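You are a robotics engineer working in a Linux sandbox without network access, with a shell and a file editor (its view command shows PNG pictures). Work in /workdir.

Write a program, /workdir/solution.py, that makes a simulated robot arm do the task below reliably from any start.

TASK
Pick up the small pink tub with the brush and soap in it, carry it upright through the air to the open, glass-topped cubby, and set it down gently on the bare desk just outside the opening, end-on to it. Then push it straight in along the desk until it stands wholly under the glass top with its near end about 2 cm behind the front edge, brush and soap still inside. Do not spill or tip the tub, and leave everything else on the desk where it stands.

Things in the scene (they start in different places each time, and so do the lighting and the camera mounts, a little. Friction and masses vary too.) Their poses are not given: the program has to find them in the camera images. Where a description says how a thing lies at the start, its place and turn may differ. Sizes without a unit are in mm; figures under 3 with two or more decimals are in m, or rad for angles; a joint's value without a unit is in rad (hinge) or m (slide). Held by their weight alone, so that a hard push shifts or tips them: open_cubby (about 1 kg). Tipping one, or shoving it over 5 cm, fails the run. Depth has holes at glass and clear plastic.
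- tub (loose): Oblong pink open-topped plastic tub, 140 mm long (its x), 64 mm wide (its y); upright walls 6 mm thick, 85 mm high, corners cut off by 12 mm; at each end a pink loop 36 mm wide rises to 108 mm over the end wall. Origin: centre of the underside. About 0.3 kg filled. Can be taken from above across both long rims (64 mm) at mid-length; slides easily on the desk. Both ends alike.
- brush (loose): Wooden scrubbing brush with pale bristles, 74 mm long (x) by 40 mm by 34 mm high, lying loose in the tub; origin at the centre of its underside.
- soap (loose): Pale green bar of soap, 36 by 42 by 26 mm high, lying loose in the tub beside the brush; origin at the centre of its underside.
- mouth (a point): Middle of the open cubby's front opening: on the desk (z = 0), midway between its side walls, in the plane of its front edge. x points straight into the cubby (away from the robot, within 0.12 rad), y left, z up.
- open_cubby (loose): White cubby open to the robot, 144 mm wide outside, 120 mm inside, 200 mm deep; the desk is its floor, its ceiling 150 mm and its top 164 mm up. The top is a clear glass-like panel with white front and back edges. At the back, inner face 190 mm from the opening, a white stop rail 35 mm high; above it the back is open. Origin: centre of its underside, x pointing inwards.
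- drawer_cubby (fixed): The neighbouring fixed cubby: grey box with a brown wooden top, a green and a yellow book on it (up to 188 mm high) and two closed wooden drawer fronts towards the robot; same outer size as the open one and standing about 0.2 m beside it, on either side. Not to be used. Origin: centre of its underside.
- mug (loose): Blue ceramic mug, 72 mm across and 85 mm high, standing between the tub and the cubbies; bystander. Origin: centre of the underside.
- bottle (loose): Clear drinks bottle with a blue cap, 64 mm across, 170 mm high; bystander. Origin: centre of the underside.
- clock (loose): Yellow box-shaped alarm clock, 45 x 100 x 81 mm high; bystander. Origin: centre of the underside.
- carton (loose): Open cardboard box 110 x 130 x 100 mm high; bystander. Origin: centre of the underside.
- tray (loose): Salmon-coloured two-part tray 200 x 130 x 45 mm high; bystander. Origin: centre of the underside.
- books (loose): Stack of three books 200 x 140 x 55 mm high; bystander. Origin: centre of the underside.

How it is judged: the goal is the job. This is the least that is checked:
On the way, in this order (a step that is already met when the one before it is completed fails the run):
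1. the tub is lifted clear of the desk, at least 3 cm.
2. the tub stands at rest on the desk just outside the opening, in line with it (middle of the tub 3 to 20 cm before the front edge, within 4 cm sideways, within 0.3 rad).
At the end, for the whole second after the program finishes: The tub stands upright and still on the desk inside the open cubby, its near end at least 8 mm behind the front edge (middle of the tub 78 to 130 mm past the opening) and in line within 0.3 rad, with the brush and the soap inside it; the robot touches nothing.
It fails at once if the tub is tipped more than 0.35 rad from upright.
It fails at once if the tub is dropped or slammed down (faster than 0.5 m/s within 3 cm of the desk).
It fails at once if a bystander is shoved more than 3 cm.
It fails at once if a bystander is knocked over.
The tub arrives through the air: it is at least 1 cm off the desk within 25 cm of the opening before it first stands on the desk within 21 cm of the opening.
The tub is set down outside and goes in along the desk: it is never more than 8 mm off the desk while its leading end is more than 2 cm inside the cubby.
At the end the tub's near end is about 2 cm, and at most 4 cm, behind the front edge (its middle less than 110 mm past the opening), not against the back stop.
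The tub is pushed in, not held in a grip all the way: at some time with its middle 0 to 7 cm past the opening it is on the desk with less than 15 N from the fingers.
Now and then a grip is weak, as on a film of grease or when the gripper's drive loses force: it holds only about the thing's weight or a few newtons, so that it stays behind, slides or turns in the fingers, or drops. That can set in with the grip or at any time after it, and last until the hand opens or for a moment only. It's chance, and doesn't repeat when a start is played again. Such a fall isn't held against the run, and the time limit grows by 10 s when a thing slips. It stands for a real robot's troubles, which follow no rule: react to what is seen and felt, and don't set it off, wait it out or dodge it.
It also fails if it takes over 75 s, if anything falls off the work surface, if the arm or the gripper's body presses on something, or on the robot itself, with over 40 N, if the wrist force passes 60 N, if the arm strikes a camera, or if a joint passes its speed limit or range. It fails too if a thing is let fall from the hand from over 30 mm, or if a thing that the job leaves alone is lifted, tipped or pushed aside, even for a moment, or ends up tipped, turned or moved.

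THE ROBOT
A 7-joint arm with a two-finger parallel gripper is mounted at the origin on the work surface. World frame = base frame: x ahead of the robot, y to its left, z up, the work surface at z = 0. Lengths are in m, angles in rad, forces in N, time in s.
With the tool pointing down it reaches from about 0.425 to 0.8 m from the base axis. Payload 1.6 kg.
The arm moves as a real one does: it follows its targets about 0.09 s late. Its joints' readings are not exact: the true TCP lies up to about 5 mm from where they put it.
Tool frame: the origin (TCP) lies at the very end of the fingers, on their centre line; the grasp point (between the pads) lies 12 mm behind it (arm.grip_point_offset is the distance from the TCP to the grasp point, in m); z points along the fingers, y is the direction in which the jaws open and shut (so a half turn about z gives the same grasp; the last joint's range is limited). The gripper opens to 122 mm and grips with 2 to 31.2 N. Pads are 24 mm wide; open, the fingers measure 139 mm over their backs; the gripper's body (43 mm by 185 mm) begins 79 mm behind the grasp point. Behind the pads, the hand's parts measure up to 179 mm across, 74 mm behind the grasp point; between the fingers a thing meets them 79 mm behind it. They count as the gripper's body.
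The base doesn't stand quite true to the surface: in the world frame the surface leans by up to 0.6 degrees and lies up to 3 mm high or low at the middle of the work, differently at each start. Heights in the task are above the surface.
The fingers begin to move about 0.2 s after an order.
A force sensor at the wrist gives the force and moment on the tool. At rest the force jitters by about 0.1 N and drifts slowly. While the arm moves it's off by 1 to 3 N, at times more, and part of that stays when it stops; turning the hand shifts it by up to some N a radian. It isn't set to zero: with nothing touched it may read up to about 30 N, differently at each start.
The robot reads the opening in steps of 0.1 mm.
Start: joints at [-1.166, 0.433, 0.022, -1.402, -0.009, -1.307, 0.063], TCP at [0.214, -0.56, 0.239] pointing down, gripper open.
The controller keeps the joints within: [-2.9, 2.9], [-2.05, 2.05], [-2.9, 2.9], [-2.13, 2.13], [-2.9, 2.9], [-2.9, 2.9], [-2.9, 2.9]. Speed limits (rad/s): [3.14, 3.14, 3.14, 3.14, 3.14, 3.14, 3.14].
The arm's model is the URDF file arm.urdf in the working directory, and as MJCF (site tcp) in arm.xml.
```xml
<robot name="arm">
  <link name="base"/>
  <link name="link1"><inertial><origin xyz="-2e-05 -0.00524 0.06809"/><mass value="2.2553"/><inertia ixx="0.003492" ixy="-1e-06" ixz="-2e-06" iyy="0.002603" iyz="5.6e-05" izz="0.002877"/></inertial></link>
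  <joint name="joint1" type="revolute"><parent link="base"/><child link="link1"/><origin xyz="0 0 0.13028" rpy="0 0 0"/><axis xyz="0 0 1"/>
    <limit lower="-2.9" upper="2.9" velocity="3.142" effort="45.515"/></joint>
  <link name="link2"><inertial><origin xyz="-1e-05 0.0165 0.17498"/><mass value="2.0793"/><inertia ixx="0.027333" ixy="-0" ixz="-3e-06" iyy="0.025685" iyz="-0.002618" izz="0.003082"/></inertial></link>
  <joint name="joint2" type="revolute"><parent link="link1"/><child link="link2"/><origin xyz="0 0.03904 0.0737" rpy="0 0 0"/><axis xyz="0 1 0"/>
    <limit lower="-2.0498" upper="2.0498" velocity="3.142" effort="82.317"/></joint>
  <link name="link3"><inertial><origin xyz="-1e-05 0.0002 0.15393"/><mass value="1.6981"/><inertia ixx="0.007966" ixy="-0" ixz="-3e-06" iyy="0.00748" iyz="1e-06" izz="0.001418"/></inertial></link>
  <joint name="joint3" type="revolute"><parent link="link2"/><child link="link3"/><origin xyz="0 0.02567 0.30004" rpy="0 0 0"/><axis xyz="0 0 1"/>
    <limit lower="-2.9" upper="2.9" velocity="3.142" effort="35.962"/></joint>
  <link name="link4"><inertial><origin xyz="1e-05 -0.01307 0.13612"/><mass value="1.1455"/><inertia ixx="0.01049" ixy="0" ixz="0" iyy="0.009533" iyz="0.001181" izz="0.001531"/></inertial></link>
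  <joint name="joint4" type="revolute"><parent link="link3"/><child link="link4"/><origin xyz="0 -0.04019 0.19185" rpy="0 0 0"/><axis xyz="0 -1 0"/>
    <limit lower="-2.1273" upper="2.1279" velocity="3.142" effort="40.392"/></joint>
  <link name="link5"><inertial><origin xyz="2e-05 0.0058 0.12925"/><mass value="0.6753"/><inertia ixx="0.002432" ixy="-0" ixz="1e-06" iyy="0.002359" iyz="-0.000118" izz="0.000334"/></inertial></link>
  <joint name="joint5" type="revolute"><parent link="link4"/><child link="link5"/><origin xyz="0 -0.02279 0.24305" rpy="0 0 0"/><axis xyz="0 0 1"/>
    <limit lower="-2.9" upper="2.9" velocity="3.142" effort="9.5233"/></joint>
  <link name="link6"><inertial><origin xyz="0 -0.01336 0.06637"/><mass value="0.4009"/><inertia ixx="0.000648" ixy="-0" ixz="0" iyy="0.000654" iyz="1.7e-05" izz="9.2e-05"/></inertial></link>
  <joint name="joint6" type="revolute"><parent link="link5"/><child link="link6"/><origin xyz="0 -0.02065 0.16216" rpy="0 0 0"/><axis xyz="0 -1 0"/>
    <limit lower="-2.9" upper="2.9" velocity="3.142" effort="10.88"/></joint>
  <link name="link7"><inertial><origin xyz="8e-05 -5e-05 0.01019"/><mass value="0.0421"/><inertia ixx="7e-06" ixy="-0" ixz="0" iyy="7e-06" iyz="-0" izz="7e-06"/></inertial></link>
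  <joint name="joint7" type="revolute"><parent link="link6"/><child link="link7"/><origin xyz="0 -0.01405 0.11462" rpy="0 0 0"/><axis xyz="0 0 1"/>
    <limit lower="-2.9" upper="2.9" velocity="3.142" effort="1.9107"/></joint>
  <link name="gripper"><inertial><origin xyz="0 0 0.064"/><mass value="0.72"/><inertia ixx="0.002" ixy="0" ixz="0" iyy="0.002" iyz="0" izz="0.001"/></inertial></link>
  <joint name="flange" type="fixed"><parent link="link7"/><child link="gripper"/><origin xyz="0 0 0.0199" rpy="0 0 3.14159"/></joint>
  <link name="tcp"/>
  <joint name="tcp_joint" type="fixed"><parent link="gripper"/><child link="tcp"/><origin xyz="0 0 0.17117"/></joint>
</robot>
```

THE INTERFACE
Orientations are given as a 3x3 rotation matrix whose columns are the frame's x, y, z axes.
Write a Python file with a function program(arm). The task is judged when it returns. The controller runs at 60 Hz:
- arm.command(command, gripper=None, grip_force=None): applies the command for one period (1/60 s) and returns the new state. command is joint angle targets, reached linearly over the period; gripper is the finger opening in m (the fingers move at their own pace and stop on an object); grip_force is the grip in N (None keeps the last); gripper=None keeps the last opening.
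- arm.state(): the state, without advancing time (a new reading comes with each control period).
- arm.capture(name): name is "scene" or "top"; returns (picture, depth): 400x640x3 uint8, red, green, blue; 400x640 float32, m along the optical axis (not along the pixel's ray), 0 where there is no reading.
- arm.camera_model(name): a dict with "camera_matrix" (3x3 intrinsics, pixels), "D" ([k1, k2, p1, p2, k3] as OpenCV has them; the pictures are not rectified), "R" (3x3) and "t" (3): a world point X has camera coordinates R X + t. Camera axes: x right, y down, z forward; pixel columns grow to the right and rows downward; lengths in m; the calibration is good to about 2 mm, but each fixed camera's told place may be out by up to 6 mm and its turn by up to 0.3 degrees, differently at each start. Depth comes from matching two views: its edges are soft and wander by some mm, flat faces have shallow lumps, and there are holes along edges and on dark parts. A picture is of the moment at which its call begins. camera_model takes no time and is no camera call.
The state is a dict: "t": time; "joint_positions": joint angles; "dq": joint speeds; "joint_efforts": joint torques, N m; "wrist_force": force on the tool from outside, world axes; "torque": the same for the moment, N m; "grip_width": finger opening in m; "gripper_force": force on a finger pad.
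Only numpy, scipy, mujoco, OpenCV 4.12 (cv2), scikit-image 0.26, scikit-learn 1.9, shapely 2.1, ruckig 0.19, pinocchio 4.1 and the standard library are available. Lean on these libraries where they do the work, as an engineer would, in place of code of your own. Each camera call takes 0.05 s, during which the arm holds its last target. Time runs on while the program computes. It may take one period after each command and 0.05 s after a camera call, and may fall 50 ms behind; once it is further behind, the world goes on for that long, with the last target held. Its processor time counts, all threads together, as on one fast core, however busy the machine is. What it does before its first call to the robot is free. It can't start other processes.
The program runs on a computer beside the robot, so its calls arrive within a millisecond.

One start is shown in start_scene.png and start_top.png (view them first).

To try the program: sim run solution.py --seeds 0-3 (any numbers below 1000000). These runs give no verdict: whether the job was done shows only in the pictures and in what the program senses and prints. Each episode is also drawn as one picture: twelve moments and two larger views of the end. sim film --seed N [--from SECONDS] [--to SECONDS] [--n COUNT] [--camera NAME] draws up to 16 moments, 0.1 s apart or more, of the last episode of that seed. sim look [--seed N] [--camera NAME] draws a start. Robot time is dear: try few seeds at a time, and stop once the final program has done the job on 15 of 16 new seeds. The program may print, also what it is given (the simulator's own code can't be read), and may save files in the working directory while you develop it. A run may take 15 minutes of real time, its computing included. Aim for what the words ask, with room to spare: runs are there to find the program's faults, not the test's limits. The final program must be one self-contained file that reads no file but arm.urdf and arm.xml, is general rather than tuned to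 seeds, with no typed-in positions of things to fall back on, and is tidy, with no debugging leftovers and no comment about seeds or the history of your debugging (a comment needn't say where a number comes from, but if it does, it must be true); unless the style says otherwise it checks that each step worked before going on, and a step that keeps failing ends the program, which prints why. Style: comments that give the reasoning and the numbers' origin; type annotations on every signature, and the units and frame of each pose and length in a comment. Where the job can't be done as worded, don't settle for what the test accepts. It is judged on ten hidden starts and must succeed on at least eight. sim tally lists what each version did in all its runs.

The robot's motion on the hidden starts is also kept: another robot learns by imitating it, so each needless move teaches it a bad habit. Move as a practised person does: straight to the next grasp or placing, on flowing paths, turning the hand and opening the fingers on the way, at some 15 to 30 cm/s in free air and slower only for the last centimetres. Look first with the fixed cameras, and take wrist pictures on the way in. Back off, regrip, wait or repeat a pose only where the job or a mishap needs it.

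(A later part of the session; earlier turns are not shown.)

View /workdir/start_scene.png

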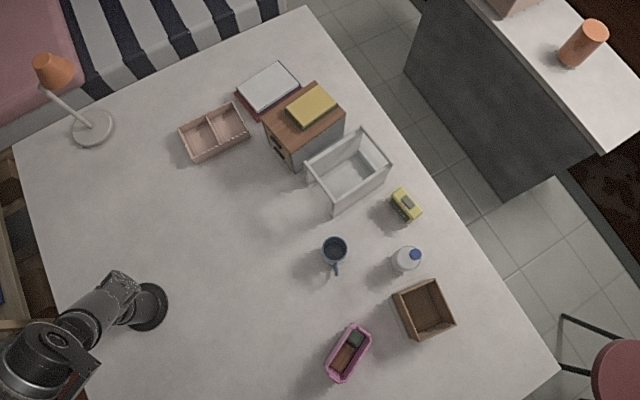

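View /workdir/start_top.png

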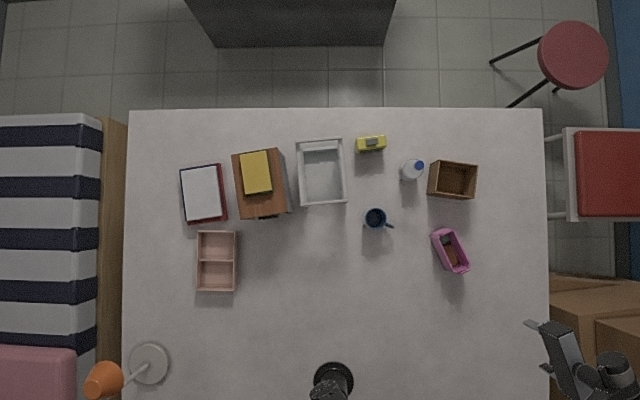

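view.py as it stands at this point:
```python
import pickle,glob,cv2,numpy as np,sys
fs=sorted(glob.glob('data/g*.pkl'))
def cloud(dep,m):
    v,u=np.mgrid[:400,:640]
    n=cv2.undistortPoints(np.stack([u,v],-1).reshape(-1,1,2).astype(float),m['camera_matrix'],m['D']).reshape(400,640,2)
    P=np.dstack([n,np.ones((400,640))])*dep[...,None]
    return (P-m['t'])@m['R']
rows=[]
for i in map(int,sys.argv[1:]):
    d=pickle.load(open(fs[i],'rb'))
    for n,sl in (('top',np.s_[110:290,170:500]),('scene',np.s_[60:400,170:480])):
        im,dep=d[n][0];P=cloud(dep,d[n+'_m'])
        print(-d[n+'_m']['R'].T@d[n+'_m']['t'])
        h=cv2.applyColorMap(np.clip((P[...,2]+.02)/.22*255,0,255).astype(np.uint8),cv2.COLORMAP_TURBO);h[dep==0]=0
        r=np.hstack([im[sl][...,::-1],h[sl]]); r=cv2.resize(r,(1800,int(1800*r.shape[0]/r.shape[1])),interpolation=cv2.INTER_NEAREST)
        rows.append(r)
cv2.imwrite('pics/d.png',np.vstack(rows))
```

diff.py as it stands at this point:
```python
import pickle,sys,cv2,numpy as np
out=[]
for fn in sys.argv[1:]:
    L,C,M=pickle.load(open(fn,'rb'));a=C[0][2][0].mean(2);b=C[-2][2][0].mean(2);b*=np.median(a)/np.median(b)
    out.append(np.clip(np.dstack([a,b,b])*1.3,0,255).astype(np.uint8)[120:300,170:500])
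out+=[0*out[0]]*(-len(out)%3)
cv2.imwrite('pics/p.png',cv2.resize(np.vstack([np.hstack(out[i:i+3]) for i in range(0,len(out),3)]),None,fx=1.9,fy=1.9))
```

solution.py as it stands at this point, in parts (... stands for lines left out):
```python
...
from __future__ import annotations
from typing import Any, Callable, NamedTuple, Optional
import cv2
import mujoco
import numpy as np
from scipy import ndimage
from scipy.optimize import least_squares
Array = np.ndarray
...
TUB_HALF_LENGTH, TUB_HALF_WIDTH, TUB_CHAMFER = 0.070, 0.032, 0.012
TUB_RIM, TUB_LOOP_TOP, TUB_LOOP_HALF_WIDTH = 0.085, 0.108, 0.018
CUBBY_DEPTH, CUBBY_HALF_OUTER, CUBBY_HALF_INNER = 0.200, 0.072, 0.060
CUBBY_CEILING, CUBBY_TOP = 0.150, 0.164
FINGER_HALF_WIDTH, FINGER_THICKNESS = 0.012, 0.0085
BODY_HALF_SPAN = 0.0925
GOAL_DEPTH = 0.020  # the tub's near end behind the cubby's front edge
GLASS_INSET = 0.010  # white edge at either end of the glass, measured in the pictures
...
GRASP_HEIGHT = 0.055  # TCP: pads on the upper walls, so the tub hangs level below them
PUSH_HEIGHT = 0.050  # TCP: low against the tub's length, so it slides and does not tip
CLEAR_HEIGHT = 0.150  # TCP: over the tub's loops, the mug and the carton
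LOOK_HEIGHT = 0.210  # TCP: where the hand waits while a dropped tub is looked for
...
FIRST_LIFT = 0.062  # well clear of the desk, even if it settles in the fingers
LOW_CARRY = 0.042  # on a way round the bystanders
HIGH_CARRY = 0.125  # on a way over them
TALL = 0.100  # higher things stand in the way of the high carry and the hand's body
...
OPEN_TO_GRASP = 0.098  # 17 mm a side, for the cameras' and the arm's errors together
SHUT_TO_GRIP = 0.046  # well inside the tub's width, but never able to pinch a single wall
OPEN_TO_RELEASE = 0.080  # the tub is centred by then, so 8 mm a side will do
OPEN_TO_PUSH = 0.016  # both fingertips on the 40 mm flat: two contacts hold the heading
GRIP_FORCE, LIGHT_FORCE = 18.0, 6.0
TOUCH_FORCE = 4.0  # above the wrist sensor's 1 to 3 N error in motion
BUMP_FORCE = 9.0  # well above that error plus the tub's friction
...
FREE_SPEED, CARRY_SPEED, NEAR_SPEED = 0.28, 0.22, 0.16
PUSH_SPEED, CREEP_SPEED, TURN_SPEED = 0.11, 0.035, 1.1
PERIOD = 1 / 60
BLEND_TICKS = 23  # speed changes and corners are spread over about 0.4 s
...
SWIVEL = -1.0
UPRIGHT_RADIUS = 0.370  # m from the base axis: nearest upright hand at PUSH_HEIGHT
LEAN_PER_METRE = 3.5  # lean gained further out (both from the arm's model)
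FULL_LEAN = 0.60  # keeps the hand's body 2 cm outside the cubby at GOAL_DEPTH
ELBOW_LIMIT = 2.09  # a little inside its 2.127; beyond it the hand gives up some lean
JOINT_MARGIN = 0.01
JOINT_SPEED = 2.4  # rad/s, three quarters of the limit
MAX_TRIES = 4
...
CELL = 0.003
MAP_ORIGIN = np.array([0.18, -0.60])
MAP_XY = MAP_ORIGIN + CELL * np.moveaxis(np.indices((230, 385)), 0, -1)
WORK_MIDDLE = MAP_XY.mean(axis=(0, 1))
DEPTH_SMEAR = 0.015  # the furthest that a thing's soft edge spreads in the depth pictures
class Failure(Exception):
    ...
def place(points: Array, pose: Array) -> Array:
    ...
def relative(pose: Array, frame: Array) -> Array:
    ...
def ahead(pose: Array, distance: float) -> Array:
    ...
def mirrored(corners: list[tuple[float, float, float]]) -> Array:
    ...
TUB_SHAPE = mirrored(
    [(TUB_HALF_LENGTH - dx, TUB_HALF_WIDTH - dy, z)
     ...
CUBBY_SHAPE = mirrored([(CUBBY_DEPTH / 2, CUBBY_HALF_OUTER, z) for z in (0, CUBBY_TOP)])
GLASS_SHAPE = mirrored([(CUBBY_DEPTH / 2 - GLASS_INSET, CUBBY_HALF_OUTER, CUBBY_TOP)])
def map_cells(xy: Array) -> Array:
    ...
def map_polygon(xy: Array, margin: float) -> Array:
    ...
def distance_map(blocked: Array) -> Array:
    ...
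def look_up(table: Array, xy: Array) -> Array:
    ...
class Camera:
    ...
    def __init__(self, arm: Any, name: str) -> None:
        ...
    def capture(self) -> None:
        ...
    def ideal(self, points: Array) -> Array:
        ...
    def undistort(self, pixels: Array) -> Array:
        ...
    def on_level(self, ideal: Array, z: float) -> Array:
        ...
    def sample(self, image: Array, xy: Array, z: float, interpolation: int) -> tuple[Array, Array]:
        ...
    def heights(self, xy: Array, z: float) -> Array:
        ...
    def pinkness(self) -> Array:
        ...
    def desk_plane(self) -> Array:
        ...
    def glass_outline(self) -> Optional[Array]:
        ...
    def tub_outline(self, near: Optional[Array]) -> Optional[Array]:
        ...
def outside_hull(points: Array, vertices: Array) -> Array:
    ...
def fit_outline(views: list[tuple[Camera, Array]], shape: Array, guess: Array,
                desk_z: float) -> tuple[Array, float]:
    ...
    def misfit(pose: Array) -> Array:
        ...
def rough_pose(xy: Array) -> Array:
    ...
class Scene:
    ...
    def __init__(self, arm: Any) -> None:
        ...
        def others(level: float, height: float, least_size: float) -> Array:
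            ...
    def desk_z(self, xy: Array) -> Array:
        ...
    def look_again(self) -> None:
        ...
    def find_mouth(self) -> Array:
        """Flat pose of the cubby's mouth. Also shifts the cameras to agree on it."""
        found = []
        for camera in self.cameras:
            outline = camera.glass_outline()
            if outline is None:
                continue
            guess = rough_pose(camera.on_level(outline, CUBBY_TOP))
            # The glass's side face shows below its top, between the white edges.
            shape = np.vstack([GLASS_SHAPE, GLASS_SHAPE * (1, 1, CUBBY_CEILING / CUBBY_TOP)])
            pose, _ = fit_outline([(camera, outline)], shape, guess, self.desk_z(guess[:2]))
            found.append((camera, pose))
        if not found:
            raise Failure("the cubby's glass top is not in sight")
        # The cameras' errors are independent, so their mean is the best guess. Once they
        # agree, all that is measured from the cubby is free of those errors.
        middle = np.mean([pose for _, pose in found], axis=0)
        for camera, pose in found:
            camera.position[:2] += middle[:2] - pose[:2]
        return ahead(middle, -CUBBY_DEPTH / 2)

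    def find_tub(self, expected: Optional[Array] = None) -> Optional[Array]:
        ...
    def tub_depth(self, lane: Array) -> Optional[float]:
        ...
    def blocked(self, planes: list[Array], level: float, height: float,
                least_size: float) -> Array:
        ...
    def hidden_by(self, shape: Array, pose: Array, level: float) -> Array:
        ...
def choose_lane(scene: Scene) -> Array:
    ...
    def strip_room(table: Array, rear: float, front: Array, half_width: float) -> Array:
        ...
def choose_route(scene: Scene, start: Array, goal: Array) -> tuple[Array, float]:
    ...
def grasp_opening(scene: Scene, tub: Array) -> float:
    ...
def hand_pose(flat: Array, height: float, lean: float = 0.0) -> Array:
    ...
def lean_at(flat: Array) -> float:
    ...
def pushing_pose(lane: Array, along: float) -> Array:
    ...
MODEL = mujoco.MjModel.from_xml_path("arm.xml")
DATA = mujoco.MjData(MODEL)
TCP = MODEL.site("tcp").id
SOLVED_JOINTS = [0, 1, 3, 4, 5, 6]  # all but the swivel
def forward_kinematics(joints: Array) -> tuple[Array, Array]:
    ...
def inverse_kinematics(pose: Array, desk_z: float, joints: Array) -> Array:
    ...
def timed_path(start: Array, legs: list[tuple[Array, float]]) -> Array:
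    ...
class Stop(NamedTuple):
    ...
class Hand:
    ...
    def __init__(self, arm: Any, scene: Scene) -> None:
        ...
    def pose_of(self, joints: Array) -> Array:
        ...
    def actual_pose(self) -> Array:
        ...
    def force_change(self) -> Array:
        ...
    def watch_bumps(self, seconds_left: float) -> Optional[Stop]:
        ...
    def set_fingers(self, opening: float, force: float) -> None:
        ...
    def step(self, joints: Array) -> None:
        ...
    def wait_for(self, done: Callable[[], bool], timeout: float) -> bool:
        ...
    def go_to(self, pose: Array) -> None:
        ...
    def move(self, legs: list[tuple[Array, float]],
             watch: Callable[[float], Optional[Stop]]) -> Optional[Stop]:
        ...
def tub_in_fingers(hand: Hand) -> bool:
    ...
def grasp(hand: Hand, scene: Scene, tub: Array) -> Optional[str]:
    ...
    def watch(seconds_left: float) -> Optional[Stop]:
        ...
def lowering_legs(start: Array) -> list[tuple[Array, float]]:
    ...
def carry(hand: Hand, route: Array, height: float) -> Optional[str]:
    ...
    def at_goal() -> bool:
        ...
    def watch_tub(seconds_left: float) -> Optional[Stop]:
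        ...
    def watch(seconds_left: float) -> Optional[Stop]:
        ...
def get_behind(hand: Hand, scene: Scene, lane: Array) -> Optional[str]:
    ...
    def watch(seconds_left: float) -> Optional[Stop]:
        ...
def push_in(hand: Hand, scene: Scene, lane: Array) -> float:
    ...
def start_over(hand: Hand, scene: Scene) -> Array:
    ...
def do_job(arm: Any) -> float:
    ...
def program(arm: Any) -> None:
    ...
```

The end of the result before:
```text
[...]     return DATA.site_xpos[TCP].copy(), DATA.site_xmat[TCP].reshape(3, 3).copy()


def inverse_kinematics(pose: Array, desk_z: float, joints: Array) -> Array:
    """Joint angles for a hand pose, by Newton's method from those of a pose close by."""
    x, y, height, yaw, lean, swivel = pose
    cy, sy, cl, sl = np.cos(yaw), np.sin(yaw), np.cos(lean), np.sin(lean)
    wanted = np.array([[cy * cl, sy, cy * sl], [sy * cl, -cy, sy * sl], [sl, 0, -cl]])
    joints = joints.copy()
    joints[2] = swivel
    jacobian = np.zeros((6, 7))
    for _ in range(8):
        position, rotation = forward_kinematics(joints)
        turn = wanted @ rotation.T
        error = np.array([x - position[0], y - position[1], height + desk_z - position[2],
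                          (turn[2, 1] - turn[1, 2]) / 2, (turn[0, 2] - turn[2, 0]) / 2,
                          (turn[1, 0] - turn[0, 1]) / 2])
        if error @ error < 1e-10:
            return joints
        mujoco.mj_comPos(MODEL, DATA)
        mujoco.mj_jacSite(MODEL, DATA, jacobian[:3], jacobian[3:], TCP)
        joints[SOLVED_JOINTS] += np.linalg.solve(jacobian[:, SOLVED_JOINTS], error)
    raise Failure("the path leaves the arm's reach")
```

```bash
cd /workdir; sed -i 's/all that is measured from the cubby is free of those errors\./what is measured from the cubby is largely free of those errors./' solution.py; sim run solution.py --seeds 200-207 | tee f1.txt | grep -v printed
```

```text
seed 200: ran (11.59 s, 0.14 s of it while the program computed)
  peaks (forces smoothed over 0.04 s; joint_speed as a share of its limit): {'wrist_N': 4.1, 'joint_speed': 0.34}
    done: the tub's near end is 17 mm behind the front edge
seed 201: ran (12.14 s, 0.21 s of it while the program computed)
  peaks (forces smoothed over 0.04 s; joint_speed as a share of its limit): {'wrist_N': 8.55, 'joint_speed': 0.44}
    done: the tub's near end is 16 mm behind the front edge
seed 202: ran (12.55 s, 0.3 s of it while the program computed)
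  peaks (forces smoothed over 0.04 s; joint_speed as a share of its limit): {'wrist_N': 5.04, 'joint_speed': 0.37}
    done: the tub's near end is 22 mm behind the front edge
seed 203: ran (11.13 s, 0.22 s of it while the program computed)
  peaks (forces smoothed over 0.04 s; joint_speed as a share of its limit): {'wrist_N': 4.76, 'joint_speed': 0.38}
    done: the tub's near end is 23 mm behind the front edge
seed 204: ran (11.1 s)
  peaks (forces smoothed over 0.04 s; joint_speed as a share of its limit): {'wrist_N': 6.43, 'joint_speed': 0.34}
    done: the tub's near end is 23 mm behind the front edge
seed 205: ran (11.26 s, 0.06 s of it while the program computed)
  peaks (forces smoothed over 0.04 s; joint_speed as a share of its limit): {'wrist_N': 9.89, 'joint_speed': 0.36}
    done: the tub's near end is 20 mm behind the front edge
seed 206: ran (12.2 s, 0.32 s of it while the program computed)
  peaks (forces smoothed over 0.04 s; joint_speed as a share of its limit): {'wrist_N': 6.0, 'joint_speed': 0.36}
    done: the tub's near end is 14 mm behind the front edge
seed 207: ran (12.53 s, 0.27 s of it while the program computed)
  peaks (forces smoothed over 0.04 s; joint_speed as a share of its limit): {'wrist_N': 4.36, 'joint_speed': 0.4}
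    done: the tub's near end is 17 mm behind the front edge
seed 200 drawn, picture: /workdir/pics/film_78_200.png
seed 201 drawn, picture: /workdir/pics/film_78_201.png
seed 202 drawn, picture: /workdir/pics/film_78_202.png
seed 203 drawn, picture: /workdir/pics/film_78_203.png
seed 204 drawn, picture: /workdir/pics/film_78_204.png
seed 205 drawn, picture: /workdir/pics/film_78_205.png
seed 206 drawn, picture: /workdir/pics/film_78_206.png
seed 207 drawn, picture: /workdir/pics/film_78_207.png
8 run
```

```bash
cd /workdir; sim run solution.py --seeds 208-215 | tee f2.txt | grep -v -e printed -e drawn
python - <<'E'
import cv2,re,numpy as np
fs=re.findall(r'/workdir/pics/film_\S+png',open('f1.txt').read()+open('f2.txt').read());out=[]
for f in fs:
    I=cv2.imread(f);c=cv2.resize(I[675+125:675+300,170:490],None,fx=1.5,fy=1.5,interpolation=cv2.INTER_CUBIC);c=np.clip(c*1.25,0,255).astype(np.uint8);cv2.putText(c,f[-7:-4],(4,250),0,.7,(0,255,255),2);out.append(c)
cv2.imwrite('pics/d.png',np.vstack([np.hstack(out[i:i+4]) for i in range(0,16,4)]))
out=[]
for f in fs:
    I=cv2.imread(f);a=I[:225,:300].mean(2);b=I[450:675,900:1200].mean(2)
    out.append(cv2.resize(np.clip(np.dstack([a,b,b])*1.3,0,255).astype(np.uint8)[25:225,60:260],None,fx=2.2,fy=2.2))
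cv2.imwrite('pics/p.png',np.vstack([np.hstack(out[i:i+4]) for i in range(0,16,4)]))
E
```

View /workdir/pics/d.png

View /workdir/pics/p.png

```text
seed 208: ran (11.99 s, 0.14 s of it while the program computed)
  peaks (forces smoothed over 0.04 s; joint_speed as a share of its limit): {'wrist_N': 4.15, 'joint_speed': 0.4}
    done: the tub's near end is 24 mm behind the front edge
seed 209: ran (11.4 s, 0.13 s of it while the program computed)
  peaks (forces smoothed over 0.04 s; joint_speed as a share of its limit): {'wrist_N': 5.54, 'joint_speed': 0.35}
    done: the tub's near end is 18 mm behind the front edge
seed 210: ran (11.67 s, 0.2 s of it while the program computed)
  peaks (forces smoothed over 0.04 s; joint_speed as a share of its limit): {'wrist_N': 5.24, 'joint_speed': 0.35}
    done: the tub's near end is 17 mm behind the front edge
seed 211: ran (12.12 s, 0.16 s of it while the program computed)
  peaks (forces smoothed over 0.04 s; joint_speed as a share of its limit): {'wrist_N': 4.96, 'joint_speed': 0.51}
    done: the tub's near end is 15 mm behind the front edge
seed 212: ran (12.02 s)
  peaks (forces smoothed over 0.04 s; joint_speed as a share of its limit): {'wrist_N': 6.9, 'joint_speed': 0.41}
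    done: the tub's near end is 21 mm behind the front edge
seed 213: ran (11.85 s)
  peaks (forces smoothed over 0.04 s; joint_speed as a share of its limit): {'wrist_N': 5.61, 'joint_speed': 0.35}
    done: the tub's near end is 15 mm behind the front edge
seed 214: ran (11.87 s, 0.17 s of it while the program computed)
  peaks (forces smoothed over 0.04 s; joint_speed as a share of its limit): {'wrist_N': 6.77, 'joint_speed': 0.52}
    done: the tub's near end is 18 mm behind the front edge
seed 215: ran (13.27 s, 0.09 s of it while the program computed)
  peaks (forces smoothed over 0.04 s; joint_speed as a share of its limit): {'wrist_N': 4.73, 'joint_speed': 0.46}
    done: the tub's near end is 21 mm behind the front edge
8 run
```

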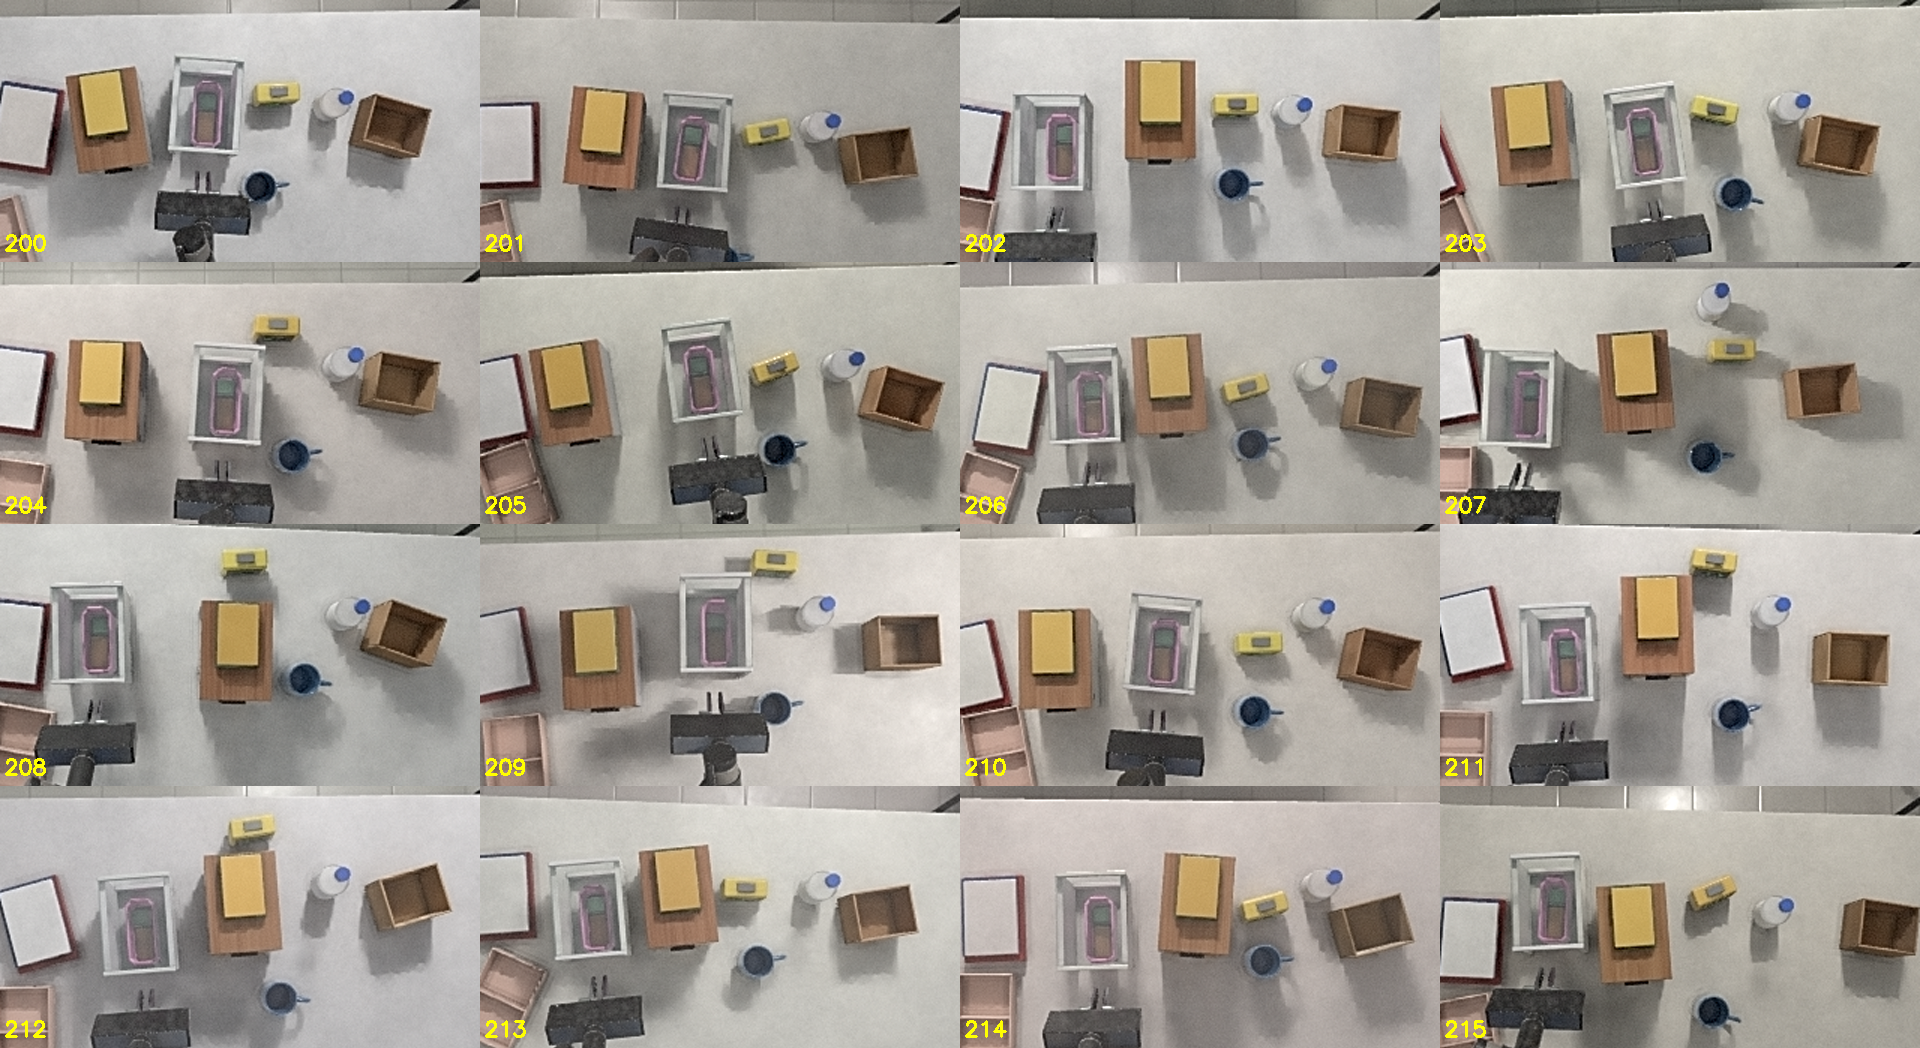

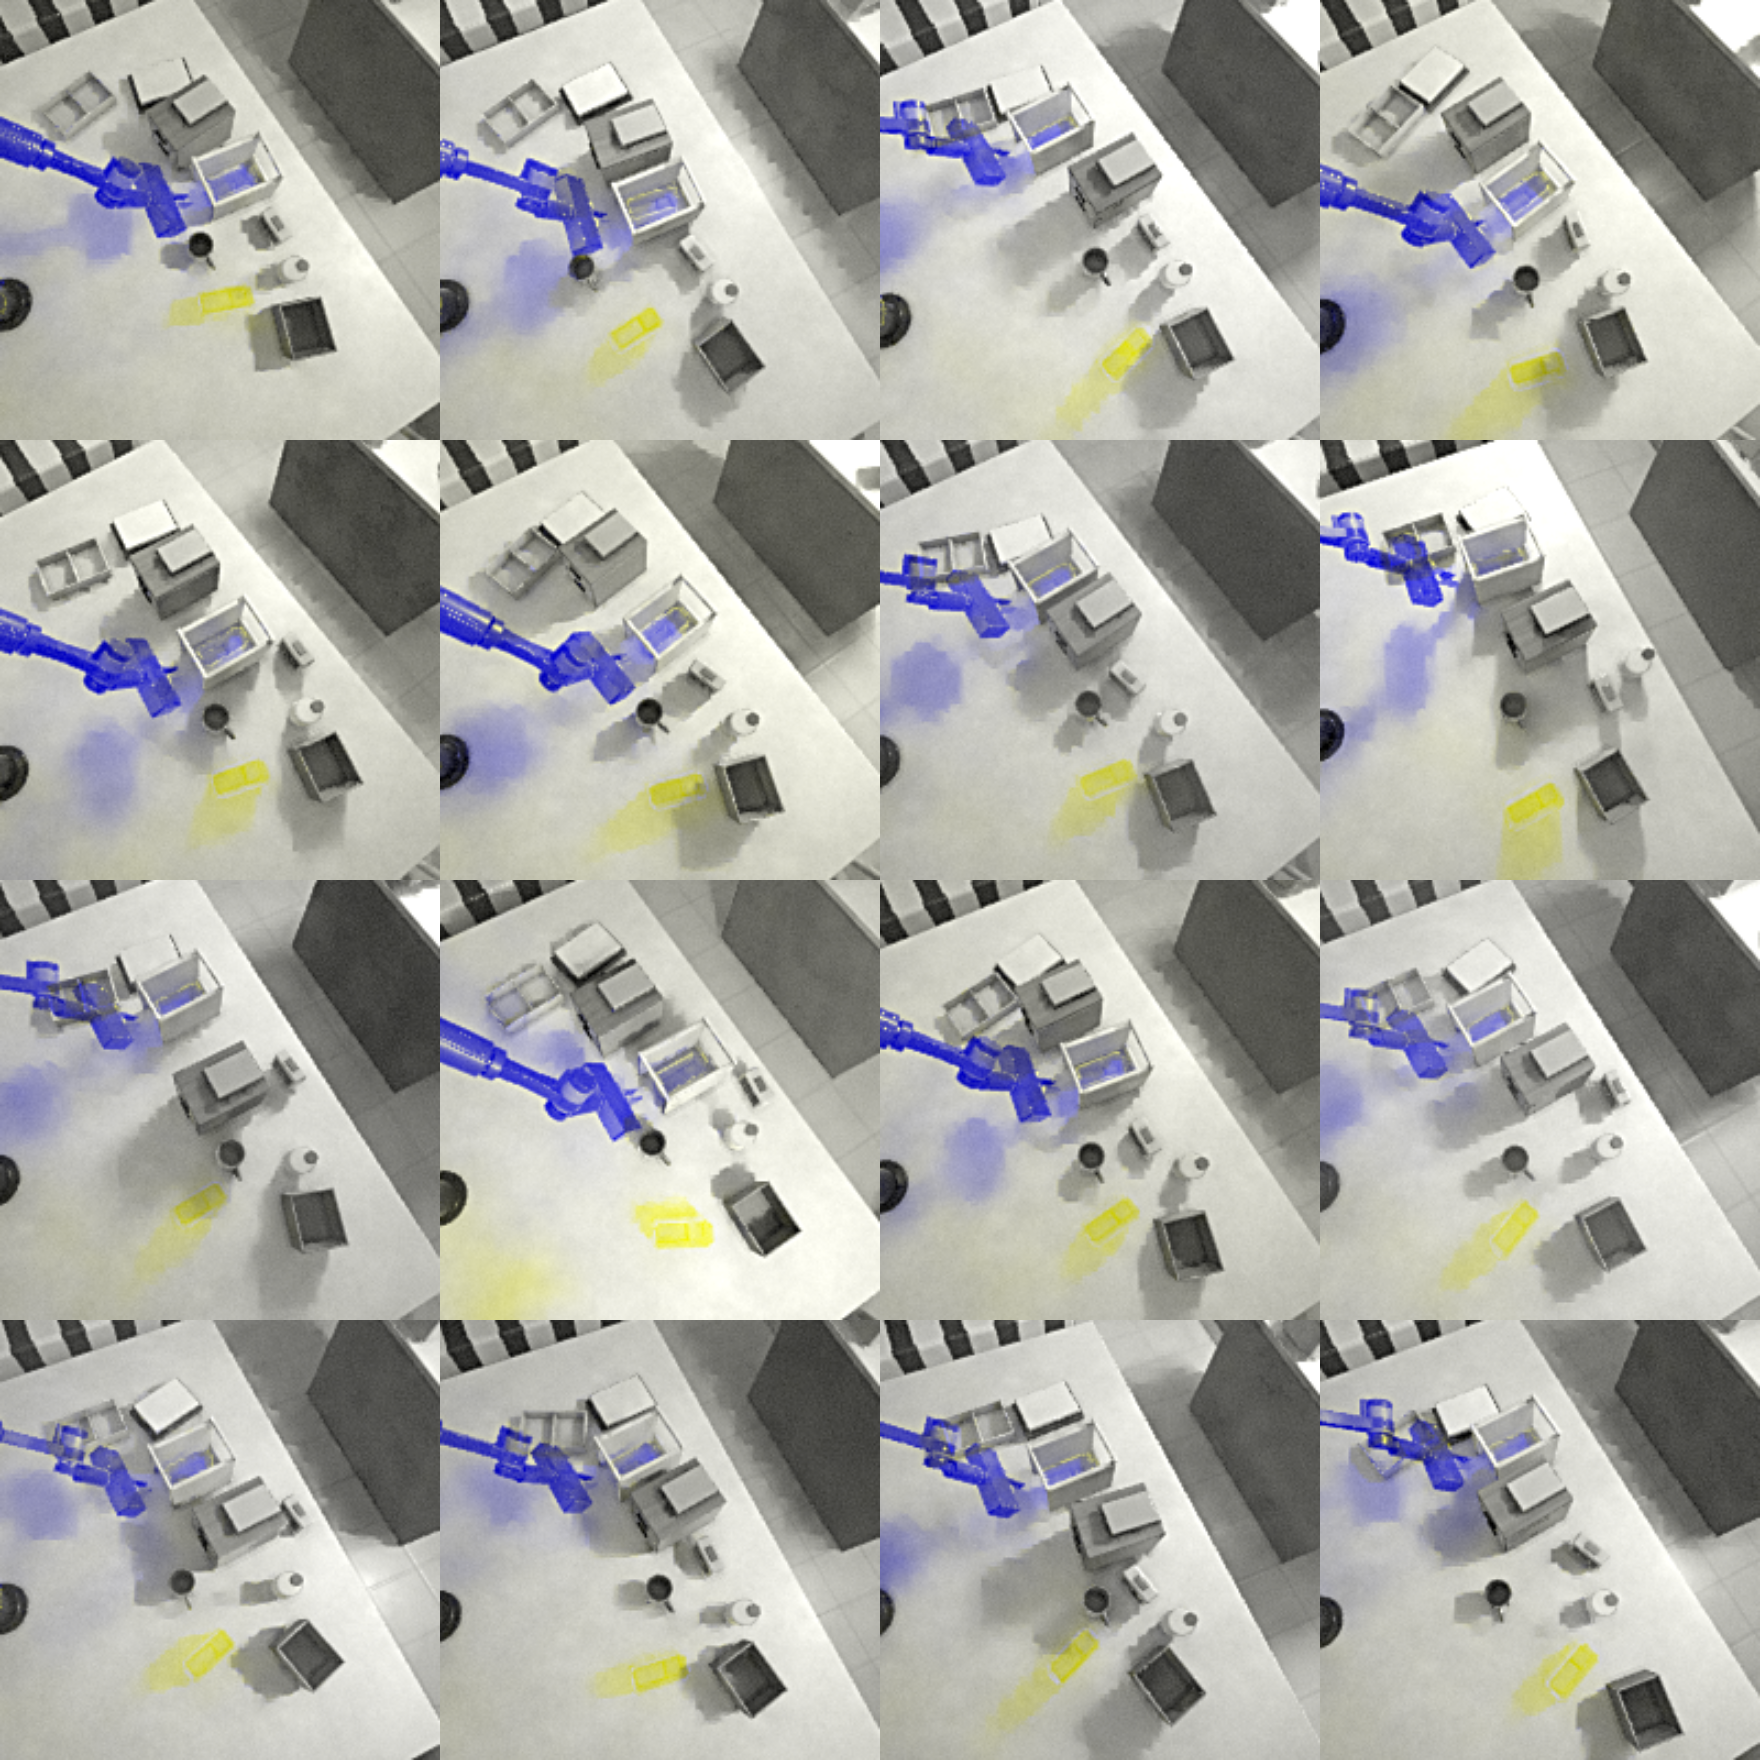

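```bash
cd /workdir; mk(){ (cat solution.py wrap_tail.py; echo "MODES=[$1]"; cat inj.py) > dbg.py; }
mk "('weak',1.0,99)"; sim run dbg.py --seeds 201 | grep -v -e mouth -e drawn -e printed
mk "('grease',1.2,1.3)"; sim run dbg.py --seeds 206 | grep -v -e mouth -e drawn -e printed
sim tally solution.py; mkdir -p dev; mv $(ls *.py | grep -v '^solution.py$') *.txt data dev/; rm -rf __pycache__; ls
```

```text
seed 201: ran (11.92 s)
  peaks (forces smoothed over 0.04 s; joint_speed as a share of its limit): {'wrist_N': 4.52, 'joint_speed': 0.44}
    tub [ 0.4447 -0.2807  0.096 ] 
    MODE ('weak', 1.0, 99)
    tub [ 0.4575  0.0126 -0.1485] ('rel lane', array([-0.0004,  0.001 ,  0.0016]))
    depth [0.0189, 0.0139]
    done: the tub's near end is 16 mm behind the front edge
    data/r1799217402771.pkl
1 run
seed 206: ran (16.43 s)
  peaks (forces smoothed over 0.04 s; joint_speed as a share of its limit): {'wrist_N': 4.62, 'joint_speed': 0.43}
    tub [ 0.4943 -0.3476 -0.1713] 
    MODE ('grease', 1.2, 1.3)
    4.5 s: the tub slipped out of the fingers
    tub [ 0.4095 -0.156  -0.0206] ('rel lane', array([-0.    , -0.0586,  0.0523]))
    tub [0.4768 0.1723 0.0194] ('rel lane', array([ 0.0007, -0.0017, -0.0098]))
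    depth [0.013, 0.012]
    depth [0.027, 0.022]
    done: the tub's near end is 25 mm behind the front edge
    data/r1799217445717.pkl
1 run
versions 1-4: 25 runs
version 5, dbg.py: 1 runs, on seeds 10; peak wrist force 8 N, highest fall 1 mm, largest shift of a thing to be left alone 0 mm
version 6, dbg.py: 1 runs, on seeds 1; peak wrist force 5 N, highest fall 33 mm, largest shift of a thing to be left alone 0 mm
version 7, dbg.py: 1 runs, on seeds 11; peak wrist force 5 N, highest fall 1 mm, largest shift of a thing to be left alone 0 mm
version 8, dbg.py: 1 runs, on seeds 12; peak wrist force 5 N, highest fall 35 mm, largest shift of a thing to be left alone 0 mm
version 9, dbg.py: 6 runs, on seeds 0-5; peak wrist force 5 N, highest fall 95 mm, largest shift of a thing to be left alone 0 mm
version 10, dbg.py: 1 runs, on seeds 13; peak wrist force 6 N, highest fall 1 mm, largest shift of a thing to be left alone 0 mm
version 11, dbg.py: 1 runs, on seeds 4; peak wrist force 6 N, highest fall 24 mm, largest shift of a thing to be left alone 0 mm
version 12, dbg.py: 1 runs, on seeds 4; peak wrist force 5 N, highest fall 24 mm, largest shift of a thing to be left alone 0 mm
version 13, grab.py: 32 runs, on seeds 100-131; peak wrist force 2 N, highest fall 0 mm, largest shift of a thing to be left alone 0 mm
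version 14, solution.py as it stands: 16 runs, on seeds 200-215; peak wrist force 10 N, highest fall 1 mm, largest shift of a thing to be left alone 0 mm
version 15, dbg.py: 1 runs, on seeds 201; peak wrist force 4 N, highest fall 1 mm, largest shift of a thing to be left alone 0 mm
version 16, dbg.py: 1 runs, on seeds 206; peak wrist force 5 N, highest fall 34 mm, largest shift of a thing to be left alone 0 mm
arm.urdf
arm.xml
dev
pics
solution.py
start_scene.png
start_top.png
```

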